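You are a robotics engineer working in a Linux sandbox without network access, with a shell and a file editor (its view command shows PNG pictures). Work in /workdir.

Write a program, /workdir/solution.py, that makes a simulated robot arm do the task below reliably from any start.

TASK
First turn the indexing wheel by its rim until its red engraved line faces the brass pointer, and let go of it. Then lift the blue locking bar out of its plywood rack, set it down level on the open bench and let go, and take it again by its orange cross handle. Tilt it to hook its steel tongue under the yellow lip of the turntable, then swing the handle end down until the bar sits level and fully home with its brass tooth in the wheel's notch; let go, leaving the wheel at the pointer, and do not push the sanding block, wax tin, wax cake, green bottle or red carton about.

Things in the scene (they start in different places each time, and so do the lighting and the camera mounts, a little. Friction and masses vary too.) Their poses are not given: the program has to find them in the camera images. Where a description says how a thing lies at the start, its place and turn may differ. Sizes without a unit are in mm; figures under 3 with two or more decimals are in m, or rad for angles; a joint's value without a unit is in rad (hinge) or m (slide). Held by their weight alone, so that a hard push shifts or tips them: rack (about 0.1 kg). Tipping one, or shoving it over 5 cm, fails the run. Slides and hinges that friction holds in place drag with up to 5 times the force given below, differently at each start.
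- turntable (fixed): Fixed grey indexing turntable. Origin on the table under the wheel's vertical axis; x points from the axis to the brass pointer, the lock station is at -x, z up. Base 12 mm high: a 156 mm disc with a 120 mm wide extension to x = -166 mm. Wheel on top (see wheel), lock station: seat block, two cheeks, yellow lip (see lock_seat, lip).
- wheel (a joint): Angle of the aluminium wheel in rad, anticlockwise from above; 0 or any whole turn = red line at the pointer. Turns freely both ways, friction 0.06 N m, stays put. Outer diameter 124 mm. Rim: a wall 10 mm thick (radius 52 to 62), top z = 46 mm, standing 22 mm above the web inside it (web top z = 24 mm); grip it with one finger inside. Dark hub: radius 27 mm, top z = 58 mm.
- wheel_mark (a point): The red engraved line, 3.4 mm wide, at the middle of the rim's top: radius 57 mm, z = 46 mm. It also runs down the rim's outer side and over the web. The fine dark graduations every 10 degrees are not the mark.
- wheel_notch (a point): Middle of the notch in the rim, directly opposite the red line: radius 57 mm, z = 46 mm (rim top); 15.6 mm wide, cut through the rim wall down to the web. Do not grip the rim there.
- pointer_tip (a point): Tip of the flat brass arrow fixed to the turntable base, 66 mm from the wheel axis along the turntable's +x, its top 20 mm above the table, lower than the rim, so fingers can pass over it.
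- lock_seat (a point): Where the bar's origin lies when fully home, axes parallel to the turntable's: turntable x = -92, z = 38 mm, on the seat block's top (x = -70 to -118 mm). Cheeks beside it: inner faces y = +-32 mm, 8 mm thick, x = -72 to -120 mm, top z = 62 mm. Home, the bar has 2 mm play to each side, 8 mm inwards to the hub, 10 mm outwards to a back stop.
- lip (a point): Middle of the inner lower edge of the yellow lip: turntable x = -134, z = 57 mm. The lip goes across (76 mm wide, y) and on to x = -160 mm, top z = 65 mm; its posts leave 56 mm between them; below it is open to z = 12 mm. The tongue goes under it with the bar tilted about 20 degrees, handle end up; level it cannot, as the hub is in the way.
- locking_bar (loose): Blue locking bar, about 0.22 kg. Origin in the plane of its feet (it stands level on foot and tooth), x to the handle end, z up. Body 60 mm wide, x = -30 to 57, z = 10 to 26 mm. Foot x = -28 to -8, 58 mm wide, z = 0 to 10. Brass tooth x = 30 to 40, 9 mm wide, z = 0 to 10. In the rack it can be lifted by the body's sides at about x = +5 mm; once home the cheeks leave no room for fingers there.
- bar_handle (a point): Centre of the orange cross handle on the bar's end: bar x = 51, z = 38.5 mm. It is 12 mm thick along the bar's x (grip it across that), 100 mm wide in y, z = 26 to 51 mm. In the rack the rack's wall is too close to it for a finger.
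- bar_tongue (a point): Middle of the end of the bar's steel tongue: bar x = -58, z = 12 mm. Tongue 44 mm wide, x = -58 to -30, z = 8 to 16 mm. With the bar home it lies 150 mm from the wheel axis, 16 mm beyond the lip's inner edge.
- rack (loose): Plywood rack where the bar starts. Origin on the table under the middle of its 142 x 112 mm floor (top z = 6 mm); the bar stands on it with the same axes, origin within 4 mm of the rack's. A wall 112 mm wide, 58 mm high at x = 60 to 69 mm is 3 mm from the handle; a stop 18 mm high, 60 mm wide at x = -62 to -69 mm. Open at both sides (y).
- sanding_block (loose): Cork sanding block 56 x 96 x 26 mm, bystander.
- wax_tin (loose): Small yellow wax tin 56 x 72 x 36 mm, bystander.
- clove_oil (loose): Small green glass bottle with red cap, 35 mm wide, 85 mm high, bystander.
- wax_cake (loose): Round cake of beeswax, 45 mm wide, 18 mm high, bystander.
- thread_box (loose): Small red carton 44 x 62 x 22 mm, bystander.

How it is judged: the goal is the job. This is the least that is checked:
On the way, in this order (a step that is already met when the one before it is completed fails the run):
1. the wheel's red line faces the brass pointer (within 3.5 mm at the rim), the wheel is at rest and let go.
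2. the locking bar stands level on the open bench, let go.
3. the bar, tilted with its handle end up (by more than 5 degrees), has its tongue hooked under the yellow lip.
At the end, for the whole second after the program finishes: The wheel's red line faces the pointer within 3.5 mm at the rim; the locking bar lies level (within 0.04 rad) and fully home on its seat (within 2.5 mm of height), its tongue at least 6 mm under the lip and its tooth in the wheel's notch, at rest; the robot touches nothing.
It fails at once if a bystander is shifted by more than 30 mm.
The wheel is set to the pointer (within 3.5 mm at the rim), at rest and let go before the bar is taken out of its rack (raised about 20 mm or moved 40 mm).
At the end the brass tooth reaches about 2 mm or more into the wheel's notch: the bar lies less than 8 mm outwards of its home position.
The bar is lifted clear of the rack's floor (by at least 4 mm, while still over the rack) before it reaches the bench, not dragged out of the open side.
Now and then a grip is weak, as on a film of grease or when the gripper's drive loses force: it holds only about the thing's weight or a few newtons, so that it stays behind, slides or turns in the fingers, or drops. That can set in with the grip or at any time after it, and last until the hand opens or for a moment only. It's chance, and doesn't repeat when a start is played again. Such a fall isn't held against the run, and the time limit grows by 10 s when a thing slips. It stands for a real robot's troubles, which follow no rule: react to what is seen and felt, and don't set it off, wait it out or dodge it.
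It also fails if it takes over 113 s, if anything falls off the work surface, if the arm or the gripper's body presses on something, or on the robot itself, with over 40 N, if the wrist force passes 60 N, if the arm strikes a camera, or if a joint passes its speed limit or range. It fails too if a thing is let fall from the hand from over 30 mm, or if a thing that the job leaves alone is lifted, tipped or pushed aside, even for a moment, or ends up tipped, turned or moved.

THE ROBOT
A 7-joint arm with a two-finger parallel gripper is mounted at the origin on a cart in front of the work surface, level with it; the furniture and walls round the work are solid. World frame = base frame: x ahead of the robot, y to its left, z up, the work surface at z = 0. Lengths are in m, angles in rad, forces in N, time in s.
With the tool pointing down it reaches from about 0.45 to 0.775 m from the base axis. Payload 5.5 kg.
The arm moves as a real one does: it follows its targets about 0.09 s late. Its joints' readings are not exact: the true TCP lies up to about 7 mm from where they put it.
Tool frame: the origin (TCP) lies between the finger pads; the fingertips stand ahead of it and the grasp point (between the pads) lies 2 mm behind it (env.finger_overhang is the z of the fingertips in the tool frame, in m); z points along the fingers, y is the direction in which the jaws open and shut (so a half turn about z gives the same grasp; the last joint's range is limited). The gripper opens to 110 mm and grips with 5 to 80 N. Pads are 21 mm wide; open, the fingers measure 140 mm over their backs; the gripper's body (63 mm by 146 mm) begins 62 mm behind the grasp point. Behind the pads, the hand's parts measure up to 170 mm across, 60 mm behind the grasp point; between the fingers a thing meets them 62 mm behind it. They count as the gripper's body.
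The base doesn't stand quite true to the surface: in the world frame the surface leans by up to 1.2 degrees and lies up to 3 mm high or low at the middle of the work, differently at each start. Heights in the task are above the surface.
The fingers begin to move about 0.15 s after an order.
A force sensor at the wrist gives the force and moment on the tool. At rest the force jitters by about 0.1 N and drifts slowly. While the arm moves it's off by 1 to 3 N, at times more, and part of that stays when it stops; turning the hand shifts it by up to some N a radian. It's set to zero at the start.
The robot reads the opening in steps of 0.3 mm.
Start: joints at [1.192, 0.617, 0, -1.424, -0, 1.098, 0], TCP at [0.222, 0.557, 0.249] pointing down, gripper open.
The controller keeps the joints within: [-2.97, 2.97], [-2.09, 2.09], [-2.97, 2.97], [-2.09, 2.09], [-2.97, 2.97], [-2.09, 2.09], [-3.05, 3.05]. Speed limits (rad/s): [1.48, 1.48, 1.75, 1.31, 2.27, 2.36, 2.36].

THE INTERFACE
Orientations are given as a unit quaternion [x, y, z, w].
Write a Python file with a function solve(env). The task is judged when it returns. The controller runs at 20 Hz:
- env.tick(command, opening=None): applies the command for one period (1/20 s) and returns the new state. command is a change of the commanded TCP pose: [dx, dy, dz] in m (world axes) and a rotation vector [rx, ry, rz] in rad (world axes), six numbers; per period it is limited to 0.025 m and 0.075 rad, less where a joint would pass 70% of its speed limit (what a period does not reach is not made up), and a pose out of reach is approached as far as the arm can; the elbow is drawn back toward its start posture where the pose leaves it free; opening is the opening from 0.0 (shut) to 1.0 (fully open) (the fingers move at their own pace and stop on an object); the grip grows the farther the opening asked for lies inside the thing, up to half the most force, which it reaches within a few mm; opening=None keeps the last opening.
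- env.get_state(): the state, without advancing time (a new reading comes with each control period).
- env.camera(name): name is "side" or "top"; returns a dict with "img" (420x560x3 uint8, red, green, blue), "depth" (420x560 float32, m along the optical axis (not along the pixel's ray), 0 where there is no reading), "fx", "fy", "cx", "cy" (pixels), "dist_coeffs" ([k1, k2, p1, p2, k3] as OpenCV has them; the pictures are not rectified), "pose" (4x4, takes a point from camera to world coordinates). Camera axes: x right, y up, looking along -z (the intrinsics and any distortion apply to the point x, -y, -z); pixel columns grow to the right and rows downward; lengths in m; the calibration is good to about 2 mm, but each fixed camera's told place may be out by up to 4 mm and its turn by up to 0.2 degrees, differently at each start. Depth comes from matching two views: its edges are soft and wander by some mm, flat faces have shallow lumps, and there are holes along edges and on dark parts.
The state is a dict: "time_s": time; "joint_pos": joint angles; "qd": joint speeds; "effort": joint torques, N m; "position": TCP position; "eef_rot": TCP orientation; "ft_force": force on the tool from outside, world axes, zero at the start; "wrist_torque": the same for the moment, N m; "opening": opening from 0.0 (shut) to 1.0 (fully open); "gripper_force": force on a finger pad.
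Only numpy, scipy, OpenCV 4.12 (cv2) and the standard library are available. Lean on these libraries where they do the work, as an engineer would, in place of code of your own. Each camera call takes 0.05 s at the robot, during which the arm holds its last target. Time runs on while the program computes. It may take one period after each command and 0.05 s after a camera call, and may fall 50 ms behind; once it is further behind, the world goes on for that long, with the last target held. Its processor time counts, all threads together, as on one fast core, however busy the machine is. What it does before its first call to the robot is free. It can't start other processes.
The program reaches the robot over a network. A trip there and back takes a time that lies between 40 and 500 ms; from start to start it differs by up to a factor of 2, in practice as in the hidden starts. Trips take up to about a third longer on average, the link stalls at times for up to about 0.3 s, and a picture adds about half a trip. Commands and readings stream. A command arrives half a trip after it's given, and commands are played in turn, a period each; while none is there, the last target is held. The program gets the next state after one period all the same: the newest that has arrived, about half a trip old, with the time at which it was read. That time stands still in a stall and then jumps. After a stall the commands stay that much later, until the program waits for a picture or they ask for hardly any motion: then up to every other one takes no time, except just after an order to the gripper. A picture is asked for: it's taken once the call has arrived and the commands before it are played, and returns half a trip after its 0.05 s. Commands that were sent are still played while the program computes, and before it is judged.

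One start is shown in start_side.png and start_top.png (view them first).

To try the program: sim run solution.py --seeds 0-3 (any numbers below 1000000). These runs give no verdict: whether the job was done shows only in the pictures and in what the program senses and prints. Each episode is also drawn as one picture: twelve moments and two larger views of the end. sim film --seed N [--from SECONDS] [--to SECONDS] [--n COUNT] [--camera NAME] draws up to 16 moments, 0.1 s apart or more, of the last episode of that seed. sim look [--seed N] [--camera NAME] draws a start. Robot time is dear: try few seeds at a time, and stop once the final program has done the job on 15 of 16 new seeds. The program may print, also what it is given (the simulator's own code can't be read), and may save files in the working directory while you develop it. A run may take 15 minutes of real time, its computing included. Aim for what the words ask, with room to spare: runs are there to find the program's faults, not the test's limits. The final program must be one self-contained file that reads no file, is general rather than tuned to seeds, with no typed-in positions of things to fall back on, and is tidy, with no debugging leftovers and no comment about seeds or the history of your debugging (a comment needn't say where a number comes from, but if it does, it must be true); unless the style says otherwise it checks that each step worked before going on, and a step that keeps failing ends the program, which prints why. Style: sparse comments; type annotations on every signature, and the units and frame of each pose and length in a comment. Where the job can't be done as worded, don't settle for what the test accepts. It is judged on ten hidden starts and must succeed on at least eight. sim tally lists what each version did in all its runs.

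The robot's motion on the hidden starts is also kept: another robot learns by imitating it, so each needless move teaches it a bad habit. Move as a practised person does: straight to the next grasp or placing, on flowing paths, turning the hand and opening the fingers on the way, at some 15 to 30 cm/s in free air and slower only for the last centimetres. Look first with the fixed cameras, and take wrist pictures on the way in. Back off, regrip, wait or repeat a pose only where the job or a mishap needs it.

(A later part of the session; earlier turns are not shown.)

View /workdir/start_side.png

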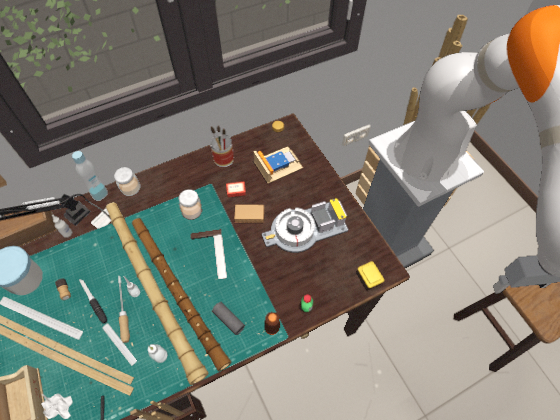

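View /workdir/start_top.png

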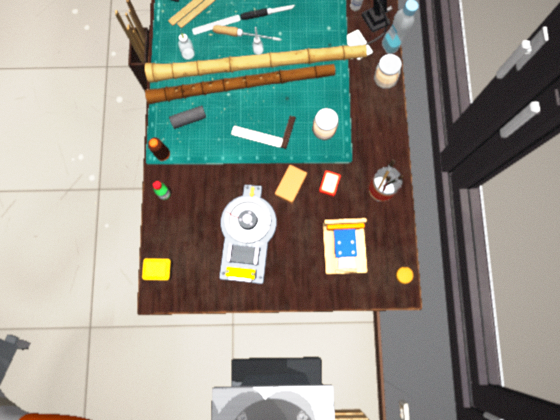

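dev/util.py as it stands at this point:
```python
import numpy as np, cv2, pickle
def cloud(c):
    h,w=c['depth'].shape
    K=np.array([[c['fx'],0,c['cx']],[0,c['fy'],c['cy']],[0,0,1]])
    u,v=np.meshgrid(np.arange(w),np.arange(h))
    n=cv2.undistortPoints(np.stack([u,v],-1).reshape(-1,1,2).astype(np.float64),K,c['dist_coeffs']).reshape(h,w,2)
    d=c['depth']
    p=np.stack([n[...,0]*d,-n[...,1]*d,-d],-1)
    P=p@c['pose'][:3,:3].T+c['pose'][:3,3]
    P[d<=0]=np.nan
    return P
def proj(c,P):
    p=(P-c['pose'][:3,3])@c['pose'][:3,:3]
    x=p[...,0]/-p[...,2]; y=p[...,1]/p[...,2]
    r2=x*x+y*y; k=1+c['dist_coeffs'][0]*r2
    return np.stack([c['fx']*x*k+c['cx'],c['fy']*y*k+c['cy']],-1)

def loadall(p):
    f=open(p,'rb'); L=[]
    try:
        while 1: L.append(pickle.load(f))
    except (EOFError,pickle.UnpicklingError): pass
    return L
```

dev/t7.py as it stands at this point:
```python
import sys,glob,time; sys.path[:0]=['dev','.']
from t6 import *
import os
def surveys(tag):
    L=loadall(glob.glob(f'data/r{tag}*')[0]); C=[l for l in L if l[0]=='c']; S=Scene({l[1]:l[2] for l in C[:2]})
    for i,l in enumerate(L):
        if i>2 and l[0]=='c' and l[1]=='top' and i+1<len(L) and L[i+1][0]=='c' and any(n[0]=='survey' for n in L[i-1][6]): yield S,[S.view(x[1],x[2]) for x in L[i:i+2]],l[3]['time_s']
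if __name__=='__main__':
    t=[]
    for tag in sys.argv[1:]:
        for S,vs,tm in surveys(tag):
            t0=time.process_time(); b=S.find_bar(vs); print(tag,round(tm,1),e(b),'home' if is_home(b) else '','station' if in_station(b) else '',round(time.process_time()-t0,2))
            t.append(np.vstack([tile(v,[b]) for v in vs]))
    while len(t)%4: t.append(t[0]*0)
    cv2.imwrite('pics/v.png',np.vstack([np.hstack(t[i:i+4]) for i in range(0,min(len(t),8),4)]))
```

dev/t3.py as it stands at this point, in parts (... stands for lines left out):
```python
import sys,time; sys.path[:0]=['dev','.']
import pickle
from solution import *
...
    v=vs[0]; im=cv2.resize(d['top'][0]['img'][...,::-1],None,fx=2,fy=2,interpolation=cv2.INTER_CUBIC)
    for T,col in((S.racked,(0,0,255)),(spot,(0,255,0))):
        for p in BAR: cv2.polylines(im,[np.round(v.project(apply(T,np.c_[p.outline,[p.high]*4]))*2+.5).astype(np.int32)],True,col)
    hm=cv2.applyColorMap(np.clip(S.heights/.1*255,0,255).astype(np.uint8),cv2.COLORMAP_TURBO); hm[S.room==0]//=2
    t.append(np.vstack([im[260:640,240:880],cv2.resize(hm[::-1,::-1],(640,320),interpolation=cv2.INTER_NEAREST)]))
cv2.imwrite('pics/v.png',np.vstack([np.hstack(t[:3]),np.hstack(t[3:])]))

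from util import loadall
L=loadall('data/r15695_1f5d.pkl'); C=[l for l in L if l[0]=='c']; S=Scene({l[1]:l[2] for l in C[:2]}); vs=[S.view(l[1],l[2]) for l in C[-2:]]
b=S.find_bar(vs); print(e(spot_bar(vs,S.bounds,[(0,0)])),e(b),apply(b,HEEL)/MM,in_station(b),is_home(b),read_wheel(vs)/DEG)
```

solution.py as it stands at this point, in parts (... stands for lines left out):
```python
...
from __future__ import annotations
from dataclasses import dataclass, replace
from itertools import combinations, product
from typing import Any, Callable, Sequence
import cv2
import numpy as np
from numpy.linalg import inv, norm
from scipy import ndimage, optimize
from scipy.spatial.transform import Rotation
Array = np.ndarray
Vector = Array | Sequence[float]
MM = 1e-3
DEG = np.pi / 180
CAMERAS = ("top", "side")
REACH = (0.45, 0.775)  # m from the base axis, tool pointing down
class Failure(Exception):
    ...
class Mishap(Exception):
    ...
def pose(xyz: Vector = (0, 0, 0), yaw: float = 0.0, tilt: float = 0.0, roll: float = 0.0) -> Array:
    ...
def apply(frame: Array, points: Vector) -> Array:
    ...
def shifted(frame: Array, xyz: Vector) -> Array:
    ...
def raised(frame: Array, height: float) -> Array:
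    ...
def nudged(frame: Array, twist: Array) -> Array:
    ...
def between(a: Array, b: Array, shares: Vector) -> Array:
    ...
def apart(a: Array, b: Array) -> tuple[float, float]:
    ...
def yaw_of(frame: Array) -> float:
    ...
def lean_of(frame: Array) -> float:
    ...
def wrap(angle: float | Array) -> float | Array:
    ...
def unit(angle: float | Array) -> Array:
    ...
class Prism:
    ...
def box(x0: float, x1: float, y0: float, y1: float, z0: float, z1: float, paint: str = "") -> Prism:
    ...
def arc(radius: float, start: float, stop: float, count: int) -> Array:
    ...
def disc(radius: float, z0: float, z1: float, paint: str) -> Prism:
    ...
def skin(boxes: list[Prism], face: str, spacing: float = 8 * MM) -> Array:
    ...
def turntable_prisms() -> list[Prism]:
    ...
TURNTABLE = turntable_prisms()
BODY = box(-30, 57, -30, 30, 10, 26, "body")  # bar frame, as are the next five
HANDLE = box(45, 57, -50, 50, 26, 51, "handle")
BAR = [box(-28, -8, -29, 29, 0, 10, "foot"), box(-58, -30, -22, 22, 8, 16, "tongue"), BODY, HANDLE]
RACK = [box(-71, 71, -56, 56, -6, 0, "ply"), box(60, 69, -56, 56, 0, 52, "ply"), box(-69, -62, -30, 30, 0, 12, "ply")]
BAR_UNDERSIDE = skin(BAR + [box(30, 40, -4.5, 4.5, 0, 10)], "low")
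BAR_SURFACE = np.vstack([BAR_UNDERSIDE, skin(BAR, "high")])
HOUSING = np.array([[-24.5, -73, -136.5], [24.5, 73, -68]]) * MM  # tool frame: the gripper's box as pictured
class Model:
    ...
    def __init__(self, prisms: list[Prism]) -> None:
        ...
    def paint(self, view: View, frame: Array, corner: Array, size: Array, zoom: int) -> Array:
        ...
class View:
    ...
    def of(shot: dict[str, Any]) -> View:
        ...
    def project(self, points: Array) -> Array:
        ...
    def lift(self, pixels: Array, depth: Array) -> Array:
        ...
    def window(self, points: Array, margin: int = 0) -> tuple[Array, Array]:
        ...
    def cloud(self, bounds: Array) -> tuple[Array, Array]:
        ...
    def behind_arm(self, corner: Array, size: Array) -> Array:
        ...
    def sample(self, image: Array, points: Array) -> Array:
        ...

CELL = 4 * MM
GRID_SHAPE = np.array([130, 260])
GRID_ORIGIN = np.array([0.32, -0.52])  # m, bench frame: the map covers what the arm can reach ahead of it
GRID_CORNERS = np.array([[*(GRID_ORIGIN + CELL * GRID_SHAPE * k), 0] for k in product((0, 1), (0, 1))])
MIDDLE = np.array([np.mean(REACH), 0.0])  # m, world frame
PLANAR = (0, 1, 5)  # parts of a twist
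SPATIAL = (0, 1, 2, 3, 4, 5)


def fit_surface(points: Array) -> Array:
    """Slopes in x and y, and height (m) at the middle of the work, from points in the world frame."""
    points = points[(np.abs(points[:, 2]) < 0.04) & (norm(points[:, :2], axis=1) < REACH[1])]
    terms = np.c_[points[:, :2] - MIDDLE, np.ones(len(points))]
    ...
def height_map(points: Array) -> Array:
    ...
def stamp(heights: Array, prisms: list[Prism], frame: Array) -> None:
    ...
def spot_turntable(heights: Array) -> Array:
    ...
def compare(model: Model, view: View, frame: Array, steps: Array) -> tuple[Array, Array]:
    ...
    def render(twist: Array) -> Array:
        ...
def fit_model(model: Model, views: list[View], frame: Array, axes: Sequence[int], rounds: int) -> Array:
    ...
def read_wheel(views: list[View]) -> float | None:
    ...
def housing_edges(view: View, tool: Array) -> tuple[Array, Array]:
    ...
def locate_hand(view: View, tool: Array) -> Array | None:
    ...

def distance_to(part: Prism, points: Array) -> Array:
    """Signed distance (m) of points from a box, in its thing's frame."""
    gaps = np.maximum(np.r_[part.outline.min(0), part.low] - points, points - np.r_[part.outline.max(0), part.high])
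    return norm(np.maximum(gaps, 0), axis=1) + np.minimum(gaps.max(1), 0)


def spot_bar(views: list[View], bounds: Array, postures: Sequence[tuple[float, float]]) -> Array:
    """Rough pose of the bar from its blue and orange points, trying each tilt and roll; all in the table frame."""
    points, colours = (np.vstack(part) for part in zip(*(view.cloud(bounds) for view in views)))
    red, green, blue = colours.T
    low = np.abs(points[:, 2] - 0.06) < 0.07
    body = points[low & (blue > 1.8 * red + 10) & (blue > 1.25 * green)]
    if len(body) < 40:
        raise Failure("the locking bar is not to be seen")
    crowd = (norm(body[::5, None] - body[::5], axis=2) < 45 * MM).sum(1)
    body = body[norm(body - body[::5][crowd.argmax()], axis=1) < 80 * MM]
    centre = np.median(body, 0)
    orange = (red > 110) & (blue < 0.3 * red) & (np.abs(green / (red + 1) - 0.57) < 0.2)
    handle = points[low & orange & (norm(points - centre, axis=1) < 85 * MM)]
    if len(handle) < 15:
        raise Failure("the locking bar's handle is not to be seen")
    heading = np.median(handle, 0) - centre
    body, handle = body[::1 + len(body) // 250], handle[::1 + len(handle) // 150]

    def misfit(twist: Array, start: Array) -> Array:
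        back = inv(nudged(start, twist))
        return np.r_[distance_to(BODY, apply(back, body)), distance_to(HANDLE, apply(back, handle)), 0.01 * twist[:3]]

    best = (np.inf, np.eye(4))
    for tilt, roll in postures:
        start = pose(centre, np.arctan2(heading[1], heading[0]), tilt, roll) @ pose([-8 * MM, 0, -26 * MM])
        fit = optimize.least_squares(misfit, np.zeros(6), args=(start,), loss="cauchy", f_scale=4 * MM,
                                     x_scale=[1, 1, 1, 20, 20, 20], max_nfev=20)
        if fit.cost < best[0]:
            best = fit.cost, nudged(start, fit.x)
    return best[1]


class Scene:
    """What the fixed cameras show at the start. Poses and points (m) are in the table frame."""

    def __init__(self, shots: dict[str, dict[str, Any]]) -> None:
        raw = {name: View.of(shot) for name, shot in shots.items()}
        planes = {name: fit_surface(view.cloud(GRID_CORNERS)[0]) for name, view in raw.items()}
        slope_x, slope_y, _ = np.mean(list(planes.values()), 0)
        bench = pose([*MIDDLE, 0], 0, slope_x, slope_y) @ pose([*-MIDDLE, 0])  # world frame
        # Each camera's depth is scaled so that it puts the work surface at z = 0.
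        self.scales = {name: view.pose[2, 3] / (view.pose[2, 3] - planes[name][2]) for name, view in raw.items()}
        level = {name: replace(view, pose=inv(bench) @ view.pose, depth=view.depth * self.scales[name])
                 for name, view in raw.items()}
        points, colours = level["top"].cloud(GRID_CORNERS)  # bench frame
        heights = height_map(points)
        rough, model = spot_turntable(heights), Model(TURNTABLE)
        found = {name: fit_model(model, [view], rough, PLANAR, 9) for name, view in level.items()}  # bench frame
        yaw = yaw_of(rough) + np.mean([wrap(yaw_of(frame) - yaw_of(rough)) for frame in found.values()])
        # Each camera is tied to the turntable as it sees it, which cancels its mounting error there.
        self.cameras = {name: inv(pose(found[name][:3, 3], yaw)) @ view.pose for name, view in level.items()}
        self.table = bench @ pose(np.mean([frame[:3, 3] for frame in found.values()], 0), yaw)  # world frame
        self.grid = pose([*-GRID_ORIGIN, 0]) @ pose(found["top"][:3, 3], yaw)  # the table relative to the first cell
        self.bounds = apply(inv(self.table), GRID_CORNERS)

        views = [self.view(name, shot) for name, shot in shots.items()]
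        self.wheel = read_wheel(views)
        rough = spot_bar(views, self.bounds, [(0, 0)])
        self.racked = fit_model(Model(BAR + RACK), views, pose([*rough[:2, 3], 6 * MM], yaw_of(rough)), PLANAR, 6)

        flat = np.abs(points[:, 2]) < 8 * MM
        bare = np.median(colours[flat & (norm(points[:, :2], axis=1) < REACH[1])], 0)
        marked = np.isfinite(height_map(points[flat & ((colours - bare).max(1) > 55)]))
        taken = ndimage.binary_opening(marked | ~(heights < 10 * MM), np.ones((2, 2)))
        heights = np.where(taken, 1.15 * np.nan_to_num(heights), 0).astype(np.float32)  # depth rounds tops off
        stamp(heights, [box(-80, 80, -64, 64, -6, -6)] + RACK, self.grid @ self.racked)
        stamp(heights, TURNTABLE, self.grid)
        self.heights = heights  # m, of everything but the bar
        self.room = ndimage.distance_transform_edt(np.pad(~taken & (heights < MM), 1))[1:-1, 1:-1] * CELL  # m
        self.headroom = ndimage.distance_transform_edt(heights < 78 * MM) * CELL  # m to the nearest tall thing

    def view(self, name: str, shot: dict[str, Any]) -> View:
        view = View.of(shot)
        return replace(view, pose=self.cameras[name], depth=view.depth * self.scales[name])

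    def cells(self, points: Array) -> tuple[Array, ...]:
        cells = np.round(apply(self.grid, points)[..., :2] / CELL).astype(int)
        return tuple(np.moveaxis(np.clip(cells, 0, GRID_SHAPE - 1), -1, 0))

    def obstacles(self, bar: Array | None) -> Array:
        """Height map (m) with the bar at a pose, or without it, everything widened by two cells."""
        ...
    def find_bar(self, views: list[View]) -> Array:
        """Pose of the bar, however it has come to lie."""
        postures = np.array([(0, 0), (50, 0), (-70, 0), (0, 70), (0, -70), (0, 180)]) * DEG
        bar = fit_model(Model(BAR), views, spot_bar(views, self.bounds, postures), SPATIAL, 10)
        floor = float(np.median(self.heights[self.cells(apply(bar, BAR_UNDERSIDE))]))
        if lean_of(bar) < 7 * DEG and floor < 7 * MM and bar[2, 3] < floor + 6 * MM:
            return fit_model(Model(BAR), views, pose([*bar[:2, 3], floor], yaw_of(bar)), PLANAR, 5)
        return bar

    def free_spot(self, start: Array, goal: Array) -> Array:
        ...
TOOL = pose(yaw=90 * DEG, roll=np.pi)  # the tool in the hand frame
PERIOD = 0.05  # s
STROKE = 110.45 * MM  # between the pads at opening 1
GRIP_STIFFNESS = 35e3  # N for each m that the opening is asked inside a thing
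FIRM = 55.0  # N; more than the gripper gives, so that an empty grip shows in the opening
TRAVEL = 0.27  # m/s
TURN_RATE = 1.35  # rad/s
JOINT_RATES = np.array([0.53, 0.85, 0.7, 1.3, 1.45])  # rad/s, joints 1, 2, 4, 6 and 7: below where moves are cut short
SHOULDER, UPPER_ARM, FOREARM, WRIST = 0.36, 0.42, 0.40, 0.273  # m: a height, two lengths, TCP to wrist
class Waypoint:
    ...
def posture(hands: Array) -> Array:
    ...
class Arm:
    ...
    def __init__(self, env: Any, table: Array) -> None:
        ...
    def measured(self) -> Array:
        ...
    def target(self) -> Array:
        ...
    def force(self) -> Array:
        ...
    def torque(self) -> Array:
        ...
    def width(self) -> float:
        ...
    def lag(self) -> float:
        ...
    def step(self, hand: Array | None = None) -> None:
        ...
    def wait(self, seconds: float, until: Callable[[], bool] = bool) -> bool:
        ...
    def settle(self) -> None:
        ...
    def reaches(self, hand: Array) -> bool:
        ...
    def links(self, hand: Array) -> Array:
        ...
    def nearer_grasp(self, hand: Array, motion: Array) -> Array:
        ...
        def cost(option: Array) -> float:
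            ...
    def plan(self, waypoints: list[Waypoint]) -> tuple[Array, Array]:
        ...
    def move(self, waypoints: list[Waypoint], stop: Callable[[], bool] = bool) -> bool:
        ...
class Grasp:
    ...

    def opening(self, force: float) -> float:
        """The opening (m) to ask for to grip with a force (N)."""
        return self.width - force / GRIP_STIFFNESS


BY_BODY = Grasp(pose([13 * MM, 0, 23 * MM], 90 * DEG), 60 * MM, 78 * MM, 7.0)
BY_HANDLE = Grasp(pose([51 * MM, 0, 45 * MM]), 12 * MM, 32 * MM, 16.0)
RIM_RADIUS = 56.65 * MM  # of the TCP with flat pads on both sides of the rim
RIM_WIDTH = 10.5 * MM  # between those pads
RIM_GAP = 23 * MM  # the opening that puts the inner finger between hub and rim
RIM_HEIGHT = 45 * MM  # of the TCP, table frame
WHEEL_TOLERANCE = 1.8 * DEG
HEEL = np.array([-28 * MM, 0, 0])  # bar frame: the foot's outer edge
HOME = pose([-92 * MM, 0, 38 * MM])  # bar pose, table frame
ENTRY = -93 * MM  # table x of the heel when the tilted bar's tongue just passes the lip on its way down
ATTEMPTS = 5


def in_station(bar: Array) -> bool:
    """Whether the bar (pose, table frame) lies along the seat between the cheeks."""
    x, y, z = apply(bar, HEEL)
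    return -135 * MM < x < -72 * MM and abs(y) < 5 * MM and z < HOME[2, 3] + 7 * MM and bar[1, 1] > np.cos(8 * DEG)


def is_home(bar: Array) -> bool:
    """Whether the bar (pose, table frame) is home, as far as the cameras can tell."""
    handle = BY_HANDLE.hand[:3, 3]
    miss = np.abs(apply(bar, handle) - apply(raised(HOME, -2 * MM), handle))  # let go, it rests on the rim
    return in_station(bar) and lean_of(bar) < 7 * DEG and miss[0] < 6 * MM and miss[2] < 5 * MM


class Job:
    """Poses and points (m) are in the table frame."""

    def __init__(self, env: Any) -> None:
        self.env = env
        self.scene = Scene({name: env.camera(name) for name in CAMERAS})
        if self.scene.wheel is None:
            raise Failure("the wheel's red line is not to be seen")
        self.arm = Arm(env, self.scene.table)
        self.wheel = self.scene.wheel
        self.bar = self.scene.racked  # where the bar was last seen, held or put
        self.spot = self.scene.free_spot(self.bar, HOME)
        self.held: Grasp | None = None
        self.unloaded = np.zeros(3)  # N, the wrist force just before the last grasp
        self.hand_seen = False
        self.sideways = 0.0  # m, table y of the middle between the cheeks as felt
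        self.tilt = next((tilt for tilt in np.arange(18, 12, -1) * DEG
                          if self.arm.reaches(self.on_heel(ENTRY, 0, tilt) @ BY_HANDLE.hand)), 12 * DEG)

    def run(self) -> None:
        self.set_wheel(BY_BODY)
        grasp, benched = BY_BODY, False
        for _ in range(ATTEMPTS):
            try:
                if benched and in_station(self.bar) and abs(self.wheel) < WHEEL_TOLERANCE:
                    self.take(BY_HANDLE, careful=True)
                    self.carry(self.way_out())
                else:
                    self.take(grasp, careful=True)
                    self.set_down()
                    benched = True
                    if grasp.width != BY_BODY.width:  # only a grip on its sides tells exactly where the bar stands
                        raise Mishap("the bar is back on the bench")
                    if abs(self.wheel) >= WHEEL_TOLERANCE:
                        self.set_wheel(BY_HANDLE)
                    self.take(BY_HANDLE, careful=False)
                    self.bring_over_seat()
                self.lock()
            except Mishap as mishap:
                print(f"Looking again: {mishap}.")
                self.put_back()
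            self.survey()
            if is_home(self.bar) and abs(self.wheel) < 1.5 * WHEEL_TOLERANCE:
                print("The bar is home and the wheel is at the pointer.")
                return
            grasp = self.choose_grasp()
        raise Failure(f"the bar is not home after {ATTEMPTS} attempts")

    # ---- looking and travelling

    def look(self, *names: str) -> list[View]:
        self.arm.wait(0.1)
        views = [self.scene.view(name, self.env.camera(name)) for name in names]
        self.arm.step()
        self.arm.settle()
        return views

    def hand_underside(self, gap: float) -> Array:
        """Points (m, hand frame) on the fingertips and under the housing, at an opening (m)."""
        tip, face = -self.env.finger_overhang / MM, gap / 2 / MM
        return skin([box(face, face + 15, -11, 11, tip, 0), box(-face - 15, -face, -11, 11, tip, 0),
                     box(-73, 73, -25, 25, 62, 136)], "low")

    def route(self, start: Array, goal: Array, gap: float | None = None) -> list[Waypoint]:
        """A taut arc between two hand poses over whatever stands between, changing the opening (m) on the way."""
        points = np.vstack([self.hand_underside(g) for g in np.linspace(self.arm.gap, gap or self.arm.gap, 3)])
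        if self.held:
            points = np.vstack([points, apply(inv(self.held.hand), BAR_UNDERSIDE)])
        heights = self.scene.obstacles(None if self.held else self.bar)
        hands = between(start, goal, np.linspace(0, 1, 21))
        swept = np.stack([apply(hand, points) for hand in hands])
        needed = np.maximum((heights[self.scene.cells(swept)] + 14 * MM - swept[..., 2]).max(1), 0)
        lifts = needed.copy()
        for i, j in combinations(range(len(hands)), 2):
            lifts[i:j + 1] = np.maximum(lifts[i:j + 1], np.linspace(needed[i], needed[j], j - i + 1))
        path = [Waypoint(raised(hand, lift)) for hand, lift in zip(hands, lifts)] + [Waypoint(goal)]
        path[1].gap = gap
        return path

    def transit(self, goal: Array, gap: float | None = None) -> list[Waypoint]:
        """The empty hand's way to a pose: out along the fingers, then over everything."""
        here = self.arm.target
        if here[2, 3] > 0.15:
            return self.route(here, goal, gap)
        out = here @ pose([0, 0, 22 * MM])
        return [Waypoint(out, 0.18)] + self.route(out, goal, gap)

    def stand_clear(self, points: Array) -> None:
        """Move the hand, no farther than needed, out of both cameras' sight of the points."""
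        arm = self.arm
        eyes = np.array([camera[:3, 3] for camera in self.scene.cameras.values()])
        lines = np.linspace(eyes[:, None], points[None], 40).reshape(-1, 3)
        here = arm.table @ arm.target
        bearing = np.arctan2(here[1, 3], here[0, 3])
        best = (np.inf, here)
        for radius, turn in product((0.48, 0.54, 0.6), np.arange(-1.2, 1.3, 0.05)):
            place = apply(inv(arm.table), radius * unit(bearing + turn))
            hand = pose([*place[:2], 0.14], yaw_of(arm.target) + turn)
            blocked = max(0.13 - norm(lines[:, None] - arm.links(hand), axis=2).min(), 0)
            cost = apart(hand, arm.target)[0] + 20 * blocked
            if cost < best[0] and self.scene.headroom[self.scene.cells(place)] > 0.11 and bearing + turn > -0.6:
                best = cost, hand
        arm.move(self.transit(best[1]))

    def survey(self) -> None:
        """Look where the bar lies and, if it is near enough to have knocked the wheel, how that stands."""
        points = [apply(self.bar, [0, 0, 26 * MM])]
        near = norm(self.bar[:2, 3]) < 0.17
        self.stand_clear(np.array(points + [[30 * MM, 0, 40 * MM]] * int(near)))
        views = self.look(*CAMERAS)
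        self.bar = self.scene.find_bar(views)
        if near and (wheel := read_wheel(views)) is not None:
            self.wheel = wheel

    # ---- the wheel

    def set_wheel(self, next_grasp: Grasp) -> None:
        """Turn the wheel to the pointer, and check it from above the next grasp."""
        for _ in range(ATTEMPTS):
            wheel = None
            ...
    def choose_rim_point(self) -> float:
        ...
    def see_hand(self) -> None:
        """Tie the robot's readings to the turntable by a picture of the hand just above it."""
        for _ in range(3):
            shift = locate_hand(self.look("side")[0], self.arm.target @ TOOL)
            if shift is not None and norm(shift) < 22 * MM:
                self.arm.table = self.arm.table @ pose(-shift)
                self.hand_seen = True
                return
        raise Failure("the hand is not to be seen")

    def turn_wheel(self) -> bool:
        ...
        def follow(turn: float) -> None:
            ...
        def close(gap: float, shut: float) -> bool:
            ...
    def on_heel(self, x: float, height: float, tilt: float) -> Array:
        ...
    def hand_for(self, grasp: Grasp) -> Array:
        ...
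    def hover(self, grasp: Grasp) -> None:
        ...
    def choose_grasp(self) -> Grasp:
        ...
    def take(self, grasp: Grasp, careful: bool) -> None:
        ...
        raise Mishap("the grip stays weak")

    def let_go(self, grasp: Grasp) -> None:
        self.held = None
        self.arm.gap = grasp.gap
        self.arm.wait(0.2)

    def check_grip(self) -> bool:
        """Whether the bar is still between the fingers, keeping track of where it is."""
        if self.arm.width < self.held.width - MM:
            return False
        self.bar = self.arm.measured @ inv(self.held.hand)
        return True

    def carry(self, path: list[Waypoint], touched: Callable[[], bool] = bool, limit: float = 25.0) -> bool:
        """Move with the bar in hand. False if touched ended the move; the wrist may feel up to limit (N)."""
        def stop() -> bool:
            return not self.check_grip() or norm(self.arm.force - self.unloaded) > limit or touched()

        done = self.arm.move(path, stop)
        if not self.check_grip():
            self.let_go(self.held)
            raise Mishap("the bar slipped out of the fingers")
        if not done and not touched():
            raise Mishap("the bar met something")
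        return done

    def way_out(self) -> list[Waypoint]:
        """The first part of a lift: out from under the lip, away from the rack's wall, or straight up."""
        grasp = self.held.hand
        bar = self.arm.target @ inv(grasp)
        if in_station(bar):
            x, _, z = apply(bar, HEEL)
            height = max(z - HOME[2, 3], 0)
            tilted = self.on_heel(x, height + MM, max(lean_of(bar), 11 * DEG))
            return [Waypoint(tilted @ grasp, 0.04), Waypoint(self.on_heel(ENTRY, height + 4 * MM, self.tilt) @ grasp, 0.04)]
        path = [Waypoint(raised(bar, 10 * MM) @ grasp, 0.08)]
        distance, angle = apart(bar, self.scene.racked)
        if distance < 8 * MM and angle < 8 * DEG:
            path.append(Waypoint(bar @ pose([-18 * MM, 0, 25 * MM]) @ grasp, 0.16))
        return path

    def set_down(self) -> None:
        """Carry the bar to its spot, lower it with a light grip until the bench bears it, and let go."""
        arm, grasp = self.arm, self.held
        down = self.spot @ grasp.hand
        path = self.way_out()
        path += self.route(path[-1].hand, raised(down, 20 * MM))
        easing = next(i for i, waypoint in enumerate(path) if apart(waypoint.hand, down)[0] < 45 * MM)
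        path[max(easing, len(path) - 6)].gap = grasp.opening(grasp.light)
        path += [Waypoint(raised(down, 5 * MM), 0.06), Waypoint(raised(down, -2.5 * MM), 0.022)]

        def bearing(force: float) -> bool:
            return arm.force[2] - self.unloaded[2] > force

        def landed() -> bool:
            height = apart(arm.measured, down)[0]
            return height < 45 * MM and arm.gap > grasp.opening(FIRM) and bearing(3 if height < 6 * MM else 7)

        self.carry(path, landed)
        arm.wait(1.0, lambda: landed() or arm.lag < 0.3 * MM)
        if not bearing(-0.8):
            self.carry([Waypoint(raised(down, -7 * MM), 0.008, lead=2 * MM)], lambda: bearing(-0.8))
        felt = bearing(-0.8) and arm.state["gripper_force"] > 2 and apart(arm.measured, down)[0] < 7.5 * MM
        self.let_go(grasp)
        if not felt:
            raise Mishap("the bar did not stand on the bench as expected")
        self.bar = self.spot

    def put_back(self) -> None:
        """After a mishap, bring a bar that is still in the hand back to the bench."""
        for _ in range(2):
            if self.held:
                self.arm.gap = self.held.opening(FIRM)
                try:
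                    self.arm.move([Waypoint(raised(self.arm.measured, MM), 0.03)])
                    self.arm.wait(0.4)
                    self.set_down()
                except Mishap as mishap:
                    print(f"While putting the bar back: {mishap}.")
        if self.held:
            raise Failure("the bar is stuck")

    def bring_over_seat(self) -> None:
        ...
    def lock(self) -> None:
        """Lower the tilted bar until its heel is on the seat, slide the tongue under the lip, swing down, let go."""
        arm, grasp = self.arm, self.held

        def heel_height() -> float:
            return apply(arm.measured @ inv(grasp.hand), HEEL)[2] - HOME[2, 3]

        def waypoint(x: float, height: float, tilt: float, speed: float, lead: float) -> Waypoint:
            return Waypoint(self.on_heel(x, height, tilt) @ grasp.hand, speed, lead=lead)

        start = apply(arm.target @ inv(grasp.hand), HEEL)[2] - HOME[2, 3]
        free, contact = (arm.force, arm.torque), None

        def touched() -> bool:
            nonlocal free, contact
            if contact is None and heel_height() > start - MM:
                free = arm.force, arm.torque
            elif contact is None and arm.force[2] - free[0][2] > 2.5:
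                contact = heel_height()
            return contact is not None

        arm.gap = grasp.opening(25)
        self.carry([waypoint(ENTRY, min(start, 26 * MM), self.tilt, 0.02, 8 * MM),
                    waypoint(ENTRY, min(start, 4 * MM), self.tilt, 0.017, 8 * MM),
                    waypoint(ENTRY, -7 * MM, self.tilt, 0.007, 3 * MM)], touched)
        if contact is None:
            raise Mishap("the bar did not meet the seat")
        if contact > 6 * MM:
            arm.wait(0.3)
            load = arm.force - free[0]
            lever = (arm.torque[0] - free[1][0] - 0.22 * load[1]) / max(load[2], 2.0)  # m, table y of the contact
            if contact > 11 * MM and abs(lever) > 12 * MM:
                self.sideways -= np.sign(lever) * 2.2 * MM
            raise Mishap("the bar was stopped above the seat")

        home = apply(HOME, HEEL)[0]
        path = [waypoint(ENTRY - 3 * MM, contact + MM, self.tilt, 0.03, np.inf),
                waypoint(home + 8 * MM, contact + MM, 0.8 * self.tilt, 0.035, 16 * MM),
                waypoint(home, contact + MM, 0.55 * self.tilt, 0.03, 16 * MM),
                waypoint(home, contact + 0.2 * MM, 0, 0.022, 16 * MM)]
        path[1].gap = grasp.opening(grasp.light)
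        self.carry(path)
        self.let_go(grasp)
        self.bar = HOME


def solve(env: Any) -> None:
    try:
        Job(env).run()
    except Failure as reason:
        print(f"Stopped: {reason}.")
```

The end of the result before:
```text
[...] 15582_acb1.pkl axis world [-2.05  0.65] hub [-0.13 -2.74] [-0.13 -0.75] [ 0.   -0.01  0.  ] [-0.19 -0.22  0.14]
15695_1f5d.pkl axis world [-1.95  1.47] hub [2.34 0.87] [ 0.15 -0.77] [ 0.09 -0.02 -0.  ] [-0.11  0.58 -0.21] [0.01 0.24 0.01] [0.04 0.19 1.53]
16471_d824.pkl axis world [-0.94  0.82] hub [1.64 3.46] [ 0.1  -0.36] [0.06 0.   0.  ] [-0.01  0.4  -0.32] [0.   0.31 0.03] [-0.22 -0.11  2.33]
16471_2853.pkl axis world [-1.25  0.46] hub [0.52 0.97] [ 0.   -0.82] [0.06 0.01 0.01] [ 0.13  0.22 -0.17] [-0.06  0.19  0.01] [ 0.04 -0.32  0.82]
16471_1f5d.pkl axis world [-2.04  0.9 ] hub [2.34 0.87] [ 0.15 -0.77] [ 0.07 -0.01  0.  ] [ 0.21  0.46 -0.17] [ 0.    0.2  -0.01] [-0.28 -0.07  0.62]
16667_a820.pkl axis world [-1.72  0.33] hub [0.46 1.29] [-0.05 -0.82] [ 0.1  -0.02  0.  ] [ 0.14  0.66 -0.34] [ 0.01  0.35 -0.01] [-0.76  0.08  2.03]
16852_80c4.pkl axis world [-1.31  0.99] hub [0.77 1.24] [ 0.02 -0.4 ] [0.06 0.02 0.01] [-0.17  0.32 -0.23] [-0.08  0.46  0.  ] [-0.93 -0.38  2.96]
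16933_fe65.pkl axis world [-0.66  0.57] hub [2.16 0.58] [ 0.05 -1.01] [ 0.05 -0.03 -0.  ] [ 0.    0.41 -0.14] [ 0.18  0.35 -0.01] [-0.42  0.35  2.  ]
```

```bash
cd /workdir; python3 - <<'EOF'
s=open('solution.py').read()
def rep(a,b):
    global s
    assert s.count(a)==1,(s.count(a),a)
    s=s.replace(a,b)
def swap(a,b,new):
    global s
    i=s.index(a); j=s.index(b,i); s=s[:i]+new+s[j:]
swap("def spot_bar(","class Scene:",'''def spot_bar(points: Array, colours: Array, postures: Sequence[Vector]) -> Array:
    """Rough pose of the bar from its blue and orange points (m), trying each tilt and roll; the table frame."""
    red, green, blue = colours.T
    low = np.abs(points[:, 2] - 0.06) < 0.07
    body = points[low & (blue > 1.8 * red + 10) & (blue > 1.25 * green)]
    if len(body) < 40:
        raise Failure("the locking bar is not to be seen")
    crowd = (norm(body[::5, None] - body[::5], axis=2) < 45 * MM).sum(1)
    body = body[norm(body - body[::5][crowd.argmax()], axis=1) < 80 * MM]
    centre = np.median(body, 0)
    orange = (red > 100) & (blue < 0.33 * red) & (np.abs(green / (red + 1) - 0.56) < 0.19)
    handle = points[low & orange & (points[:, 2] > 20 * MM) & (norm(points - centre, axis=1) < 80 * MM)]
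    if len(handle) < 15:
        raise Failure("the locking bar's handle is not to be seen")
    heading = np.median(handle, 0) - centre
    body, handle = body[::1 + len(body) // 250], handle[::1 + len(handle) // 150]

    def misfit(twist: Array, start: Array) -> Array:
        back = inv(nudged(start, twist))
        return np.r_[distance_to(BODY, apply(back, body)), distance_to(HANDLE, apply(back, handle)), 0.01 * twist[:3]]

    best = (np.inf, np.eye(4))
    for tilt, roll in postures:
        start = pose(centre, np.arctan2(heading[1], heading[0]), tilt, roll) @ pose([-8 * MM, 0, -26 * MM])
        fit = optimize.least_squares(misfit, np.zeros(6), args=(start,), loss="cauchy", f_scale=4 * MM,
                                     x_scale=[1, 1, 1, 20, 20, 20], max_nfev=20)
        bar = nudged(start, fit.x)
        cost = fit.cost * (1 + 0.15 * lean_of(bar))
        if cost < best[0]:
            best = cost, bar
    return best[1]


''')
rep("        rough = spot_bar(views, self.bounds, [(0, 0)])\n","        rough = spot_bar(*self.cloud(views), [(0, 0)])\n")
rep('''        stamp(heights, [box(-80, 80, -64, 64, -6, -6)] + RACK, self.grid @ self.racked)
        stamp(heights, TURNTABLE, self.grid)
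        self.heights = heights  # m, of everything but the bar
''','''        stamp(heights, [box(-80, 80, -64, 64, -6, -6)], self.grid @ self.racked)
        stamp(heights, TURNTABLE, self.grid)
        self.others = ndimage.maximum_filter(heights, 5)  # m, heights of all but bar and rack, widened
        stamp(heights, RACK, self.grid @ self.racked)
        self.heights = heights  # m, of everything but the bar
''')
rep("        heights = np.where(taken, 1.15","        self.mapped = np.isfinite(heights)\n        heights = np.where(taken, 1.15")
rep('''    def cells(self, points''','''    def cloud(self, views: list[View]) -> tuple[Array, ...]:
        return tuple(np.vstack(part) for part in zip(*(view.cloud(self.bounds) for view in views)))

    def cells(self, points''')
rep('''        bar = fit_model(Model(BAR), views, spot_bar(views, self.bounds, postures), SPATIAL, 10)
''','''        points, colours = self.cloud(views)
        new = (points[:, 2] > self.others[self.cells(points)] + 6 * MM) | (colours[:, 2] > colours[:, 0])
        bar = fit_model(Model(BAR), views, spot_bar(points[new], colours[new], postures), SPATIAL, 10)
''')
rep('''        return bar

    def free_spot''','''        if in_station(bar):
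            return pose(bar[:3, 3], yaw_of(bar), np.arcsin(bar[2, 0]))
        return bar

    def free_spot''')
rep("BY_HANDLE = Grasp(pose([51 * MM, 0, 45 * MM]), 12 * MM, 32 * MM, 16.0)","BY_HANDLE = Grasp(pose([51 * MM, 0, 45 * MM]), 12 * MM, 32 * MM, 12.0)")
rep("WHEEL_TOLERANCE =","TIP_OFFSET = np.array([1.3, -0.6, 0]) * MM  # robot frame: mean of the fingertips as felt less as seen from the housing\nWHEEL_TOLERANCE =")
rep("self.arm.table = self.arm.table @ pose(-shift)","self.arm.table = shifted(self.arm.table @ pose(-shift), -TIP_OFFSET)")
swap("        best = (np.inf, here)","    # ---- the wheel",'''        best = (np.inf, arm.target)
        for radius, turn in product((0.48, 0.54, 0.6), np.arange(-1.2, 1.2, 0.05) - bearing):
            place = apply(inv(arm.table), radius * unit(bearing + turn))
            cell = self.scene.cells(place)
            if self.scene.headroom[cell] > 0.11 and (turn > 0 or self.scene.mapped[cell]):
                hand = pose([*place[:2], 0.14], yaw_of(arm.target) + turn)
                blocked = max(0.13 - norm(lines[:, None] - arm.links(hand), axis=2).min(), 0)
                cost = apart(hand, arm.target)[0] + 20 * blocked
                if cost < best[0]:
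                    best = cost, hand
        arm.move(self.transit(best[1]))

    def survey(self) -> None:
        """Look where the bar lies and, if it is near enough to have knocked the wheel, how that stands."""
        for _ in range(2):
            expected = apply(self.bar, [0, 0, 26 * MM])
            near = norm(expected[:2]) < 0.17
            self.stand_clear(np.array([expected, [30 * MM, 0, 40 * MM]] if near else [expected]))
            views = self.look(*CAMERAS)
            self.bar = self.scene.find_bar(views)
            if near and (wheel := read_wheel(views)) is not None:
                self.wheel = wheel
            if all(view.behind_arm(*view.window(apply(self.bar, BAR_SURFACE))).mean() < 0.25 for view in views):
                return

''')
swap("    def check_grip","    def carry(",'''    def check_grip(self) -> bool:
        """Whether the bar is still between the fingers, keeping track of where it is."""
        arm = self.arm
        pressing = arm.state["gripper_force"] > 0.6
        if arm.width < self.held.width - (MM if pressing else 0.5 * MM):
            return False
        if pressing:
            self.bar = arm.measured @ inv(self.held.hand)
        return True

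''')
swap("        easing = next(","    def put_back",'''        easing = next(i for i, waypoint in enumerate(path) if apart(waypoint.hand, down)[0] < 45 * MM)
        path[max(easing, len(path) - 6)].gap = grasp.opening(grasp.light)
        if grasp.width == BY_BODY.width:
            path += [Waypoint(raised(down, 5 * MM), 0.06), Waypoint(raised(down, -2.5 * MM), 0.022)]
        else:  # held by the handle, the bar wedges the jaws instead of sliding in them
            path.append(Waypoint(raised(down, 12 * MM), 0.03))

        def bearing(force: float) -> bool:
            return arm.force[2] - self.unloaded[2] > force

        def landed() -> bool:
            height = apart(arm.measured, down)[0]
            return height < 45 * MM and arm.gap > grasp.opening(FIRM) and bearing(3 if height < 6 * MM else 7)

        self.carry(path, landed)
        arm.wait(1.0, lambda: landed() or arm.lag < 0.3 * MM)
        if not bearing(-0.8):
            self.carry([Waypoint(raised(down, -6.5 * MM), 0.007, lead=2 * MM)], lambda: bearing(-0.8))
        felt = bearing(-0.8) and arm.state["gripper_force"] > 0.6 and apart(arm.measured, down)[0] < 7.5 * MM
        if felt:
            self.bar = self.spot
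        self.let_go(grasp)
        if not felt:
            raise Mishap("the bar did not stand on the bench as expected")

''')
swap("        start = apply(arm.target @ inv","def solve(",'''        start = apply(arm.target @ inv(grasp.hand), HEEL)[2] - HOME[2, 3]
        free_force, free_torque, contact = arm.force, arm.torque, None

        def touched() -> bool:
            nonlocal contact
            if contact is None and arm.force[2] - free_force[2] > (7 if heel_height() > 6 * MM else 3):
                contact = heel_height()
            return contact is not None

        arm.gap = grasp.opening(25)
        self.carry([waypoint(ENTRY, min(start, 4 * MM), self.tilt, 0.018, 8 * MM),
                    waypoint(ENTRY, -7 * MM, self.tilt, 0.007, 3 * MM)], touched)
        if contact is None:
            raise Mishap("the bar did not meet the seat")
        if contact > 6 * MM:
            arm.wait(0.3)
            load = arm.force - free_force
            lever = (arm.torque[0] - free_torque[0] - 0.225 * load[1]) / max(load[2], 5.0)  # m, table y of the contact
            if abs(lever) > 15 * MM:
                self.sideways -= np.sign(lever) * 3.5 * MM
            raise Mishap("the bar was stopped above the seat")
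        rub = arm.force[1] - free_force[1]
        if abs(rub) > 2.5:  # the bar has been led in by a cheek
            self.sideways += np.sign(rub) * 1.2 * MM + rub / 6e3

        home = apply(HOME, HEEL)[0]
        path = [waypoint(ENTRY - 3 * MM, contact + MM, self.tilt, 0.03, np.inf),
                waypoint(home + 8 * MM, contact + MM, 0.8 * self.tilt, 0.035, 16 * MM),
                waypoint(home, contact + MM, 0.55 * self.tilt, 0.025, 14 * MM),
                waypoint(home, contact + 0.3 * MM, 0, 0.018, 9 * MM)]
        path[1].gap = grasp.opening(grasp.light)
        self.carry(path)
        self.let_go(grasp)
        self.bar = HOME


''')
rep('''                    self.carry(self.way_out())
''','''                    self.carry(self.way_out())
                    self.arm.settle()
''')
rep("height + 4 * MM, self.tilt)","height + 6 * MM, self.tilt)")
open('solution.py','w').write(s)
s=open('dev/t3.py').read(); open('dev/t3.py','w').write(s[:s.index('from util import loadall')])
EOF
export OMP_NUM_THREADS=1 OPENBLAS_NUM_THREADS=1; python3 dev/t7.py 16471_d824 16471_2853 16471_1f5d 16667 | cut -c1-100; python3 dev/t7.py 16852 16933; python3 dev/t3.py | cut -c1-120; python3 dev/t7.py 16852 16933 >/dev/null
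```

View /workdir/pics/v.png

```text
16471_d824 26.3 [-101.8   -0.4   41.8    0.5   11.6    1.4]   0.43
16471_2853 26.4 [-94.7  -0.1  36.5  -0.3   4.2  -0. ] home station 0.46
16471_1f5d 26.0 [-94.   -0.3  36.   -0.5   2.7  -0. ] home station 0.48
16667 24.8 [ -72.7 -478.1    6.    -3.     0.     0. ]   0.55
16667 44.0 [ -79.  -249.7    0.     0.4    0.     0. ]   0.47
16667 60.9 [ -79.5 -249.5    0.     0.4    0.     0. ]   0.43
16667 82.3 [ -79.5 -250.3    0.     0.7    0.     0. ]   0.44
16667 100.6 [ -79.6 -249.4    0.     0.5    0.     0. ]   0.45
16852 17.1 [ -13.9 -282.4    0.    11.5    0.     0. ]   0.54
16852 31.3 [-72.   -1.8  40.4   1.2  -6.5   0. ]  station 0.52
16852 38.1 [-72.6  -0.3  39.6   0.9  -6.3   0. ]  station 0.48
16933 27.7 [-89.6 -23.3  59.9 -11.   14.4 -32.6]   0.71
16933 35.5 [-141.3 -230.3    0.   -29.9    0.     0. ]   0.44
16933 53.0 [-89.1  -1.3  33.1  -0.   -1.1  -0. ] home station 0.54
0 67.32398229015824 [ 0.61  0.45  0.   -0.13  0.    0.  ] [607.64  82.27   2.81] [-119.64 -171.27    0.  ] 0.49171821800
1 89.28147862387571 [ 0.33  3.55  0.   -0.14  0.    0.  ] [586.6  181.51  15.34] [-143.34 -275.84    0.  ] 0.534136803 0
2 119.19176759554696 [ 0.12 -0.71  0.    0.14  0.    0.  ] [580.3  112.16 -13.8 ] [ -75.06 -172.54   10.  ] 0.5398522230
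3 141.24174496012813 [1.07 2.21 0.   0.06 0.   0.  ] [618.63 175.55 -16.64] [ -82.86 -189.57   10.  ] 0.6226806700000003
4 119.69868660668361 [ 0.47  3.22  0.   -0.04  0.    0.  ] [537.47  74.03 -14.46] [  68.09 -357.57    0.  ] 0.6560400309
5 63.300696299028814 [0.84 2.13 0.   0.08 0.   0.  ] [527.02 145.39  -7.36] [  -9.11 -292.6     0.  ] 0.5466908090000011
```

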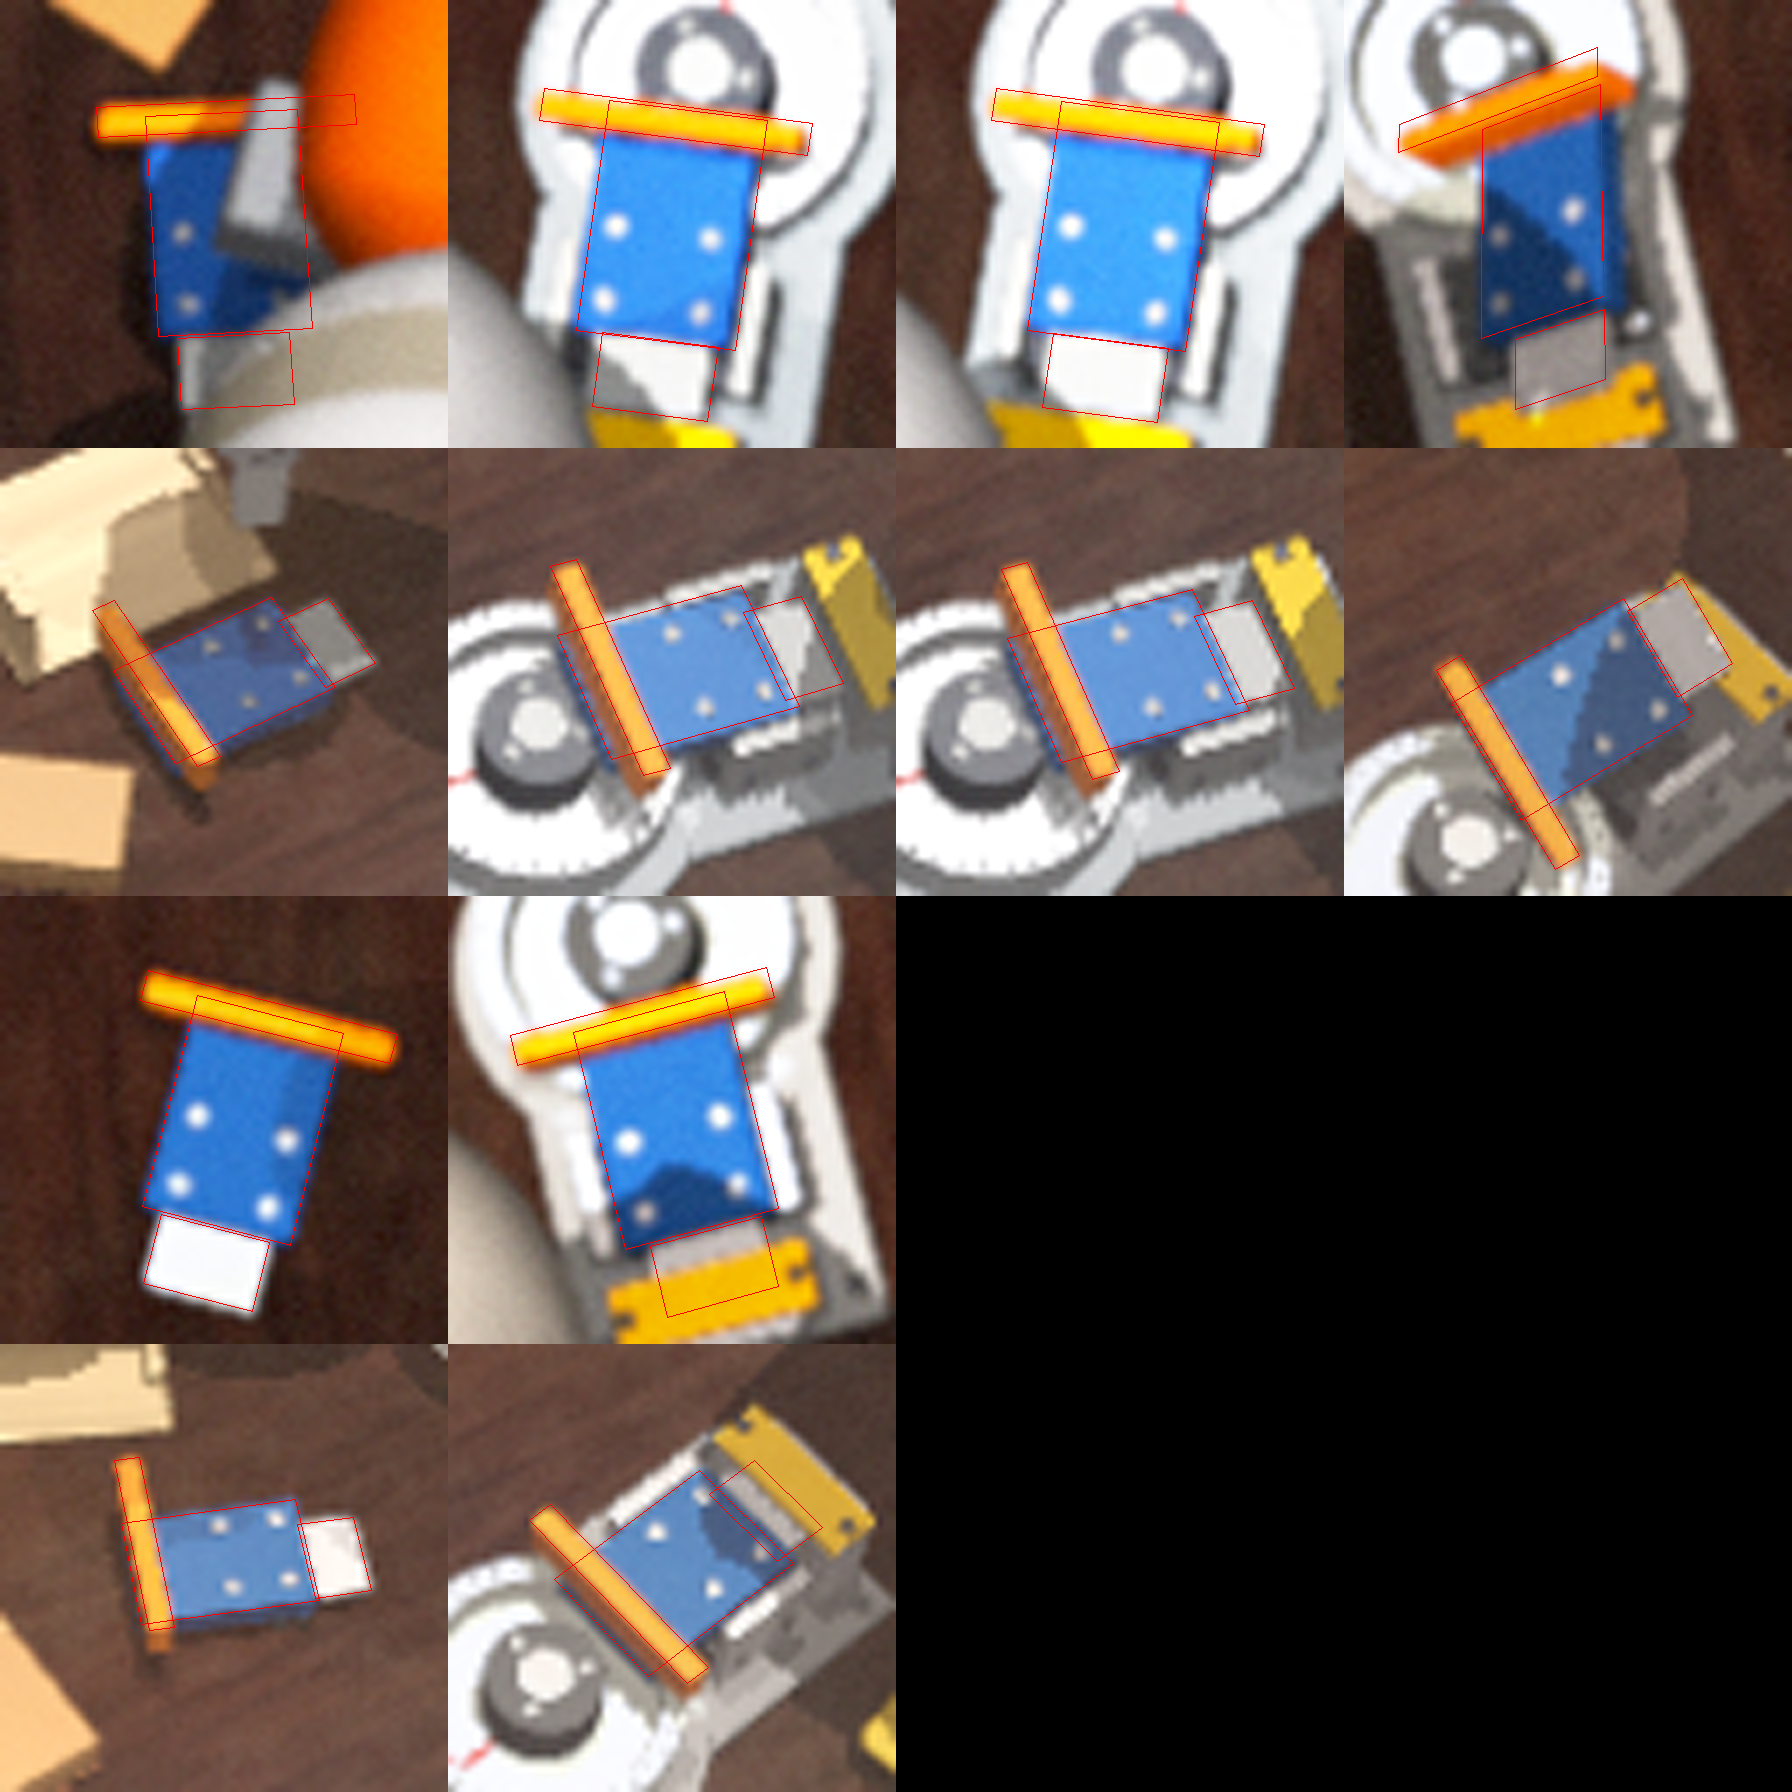

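```bash
cd /workdir; python3 - <<'EOF'
s=open('solution.py').read()
def rep(a,b):
    global s
    assert s.count(a)==1,(s.count(a),a)
    s=s.replace(a,b)
rep('''        bar = fit_model(Model(BAR), views, spot_bar(points[new], colours[new], postures), SPATIAL, 10)
''','''        bar = spot_bar(points[new], colours[new], postures)
        if in_station(bar):  # its heel is on the seat then, and the lip may hide its tongue
            heel = pose([*apply(bar, HEEL)[:2], HOME[2, 3]], yaw_of(bar), np.arcsin(bar[2, 0]) / 2)
            parts = [replace(p, outline=p.outline - HEEL[:2]) for p in (BODY, HANDLE)]
            return fit_model(Model(parts), views, heel, HINGED, 10) @ pose(-HEEL)
        bar = fit_model(Model(BAR), views, bar, SPATIAL, 10)
''')
rep('''        if in_station(bar):
            return pose(bar[:3, 3], yaw_of(bar), np.arcsin(bar[2, 0]))
''','')
rep("SPATIAL = (0","HINGED = (0, 1, 4, 5)\nSPATIAL = (0")
rep("return -135 * MM < x < -72 * MM and abs(y) < 5 * MM and z < HOME[2, 3] + 7 * MM and bar[1, 1] > np.cos(8 * DEG)","return -140 * MM < x < -72 * MM and abs(y) < 7 * MM and z < HOME[2, 3] + 10 * MM and bar[1, 1] > np.cos(12 * DEG)")
open('solution.py','w').write(s)
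EOF
cat > dev/t9.py <<'EOF'
import sys; sys.path[:0]=['dev','.']
from t7 import *
import solution
f=solution.spot_bar
def g(*a):
    b=f(*a); g.last=b; return b
solution.spot_bar=g
for tag in sys.argv[1:]:
    for S,vs,tm in surveys(tag):
        b=S.find_bar(vs)
        if norm(b[:2,3])<.15: print(tag,round(tm,1),'icp',e(g.last),'fit',e(b),'handle',apply(b,BY_HANDLE.hand[:3,3])/MM,is_home(b),in_station(b))
EOF
export OMP_NUM_THREADS=1 OPENBLAS_NUM_THREADS=1; python3 dev/t9.py 16471_d824 16471_2853 16471_1f5d 16852 16933
```

```text
16471_d824 26.3 icp [-94.8  -2.1  37.7   6.3   2.5  -1.3] fit [-96.8  -0.8  35.7  -0.2   4.9  -0.3] handle [-42.1  -0.8  76.1] True True
16471_2853 26.4 icp [-90.1  -2.2  36.2  -1.2   2.8  -1.8] fit [-93.    0.8  36.8  -0.5   2.6   0. ] handle [-40.    0.3  79.5] True True
16471_1f5d 26.0 icp [-89.3   2.3  37.1   0.8  -1.9   0. ] fit [-91.9  -0.3  37.6  -0.4   0.8  -0. ] handle [-40.2  -0.6  81.8] True True
16852 31.3 icp [-71.7  -1.5  41.3   1.7  -6.6   4.9] fit [-73.1   0.3  40.5   1.1  -5.4   0.1] handle [-26.6   1.1  90.1] False True
16852 38.1 icp [-75.2  -1.4  41.8  -5.5  -3.7   0.1] fit [-73.1   0.   40.7   0.8  -5.3  -0.4] handle [-26.4   1.   90.2] False True
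16933 27.7 icp [-90.9 -18.3  55.8  -9.7  18.4 -32.9] fit [-89.6 -23.3  59.9 -11.   14.4 -32.6] handle [-27.3 -10.8  84. ] False False
16933 53.0 icp [-89.4   1.   36.4   2.5  -0.2  -3.5] fit [-90.1  -0.7  37.4  -0.    1.1  -0. ] handle [-38.2  -0.7  81.4] True True
```

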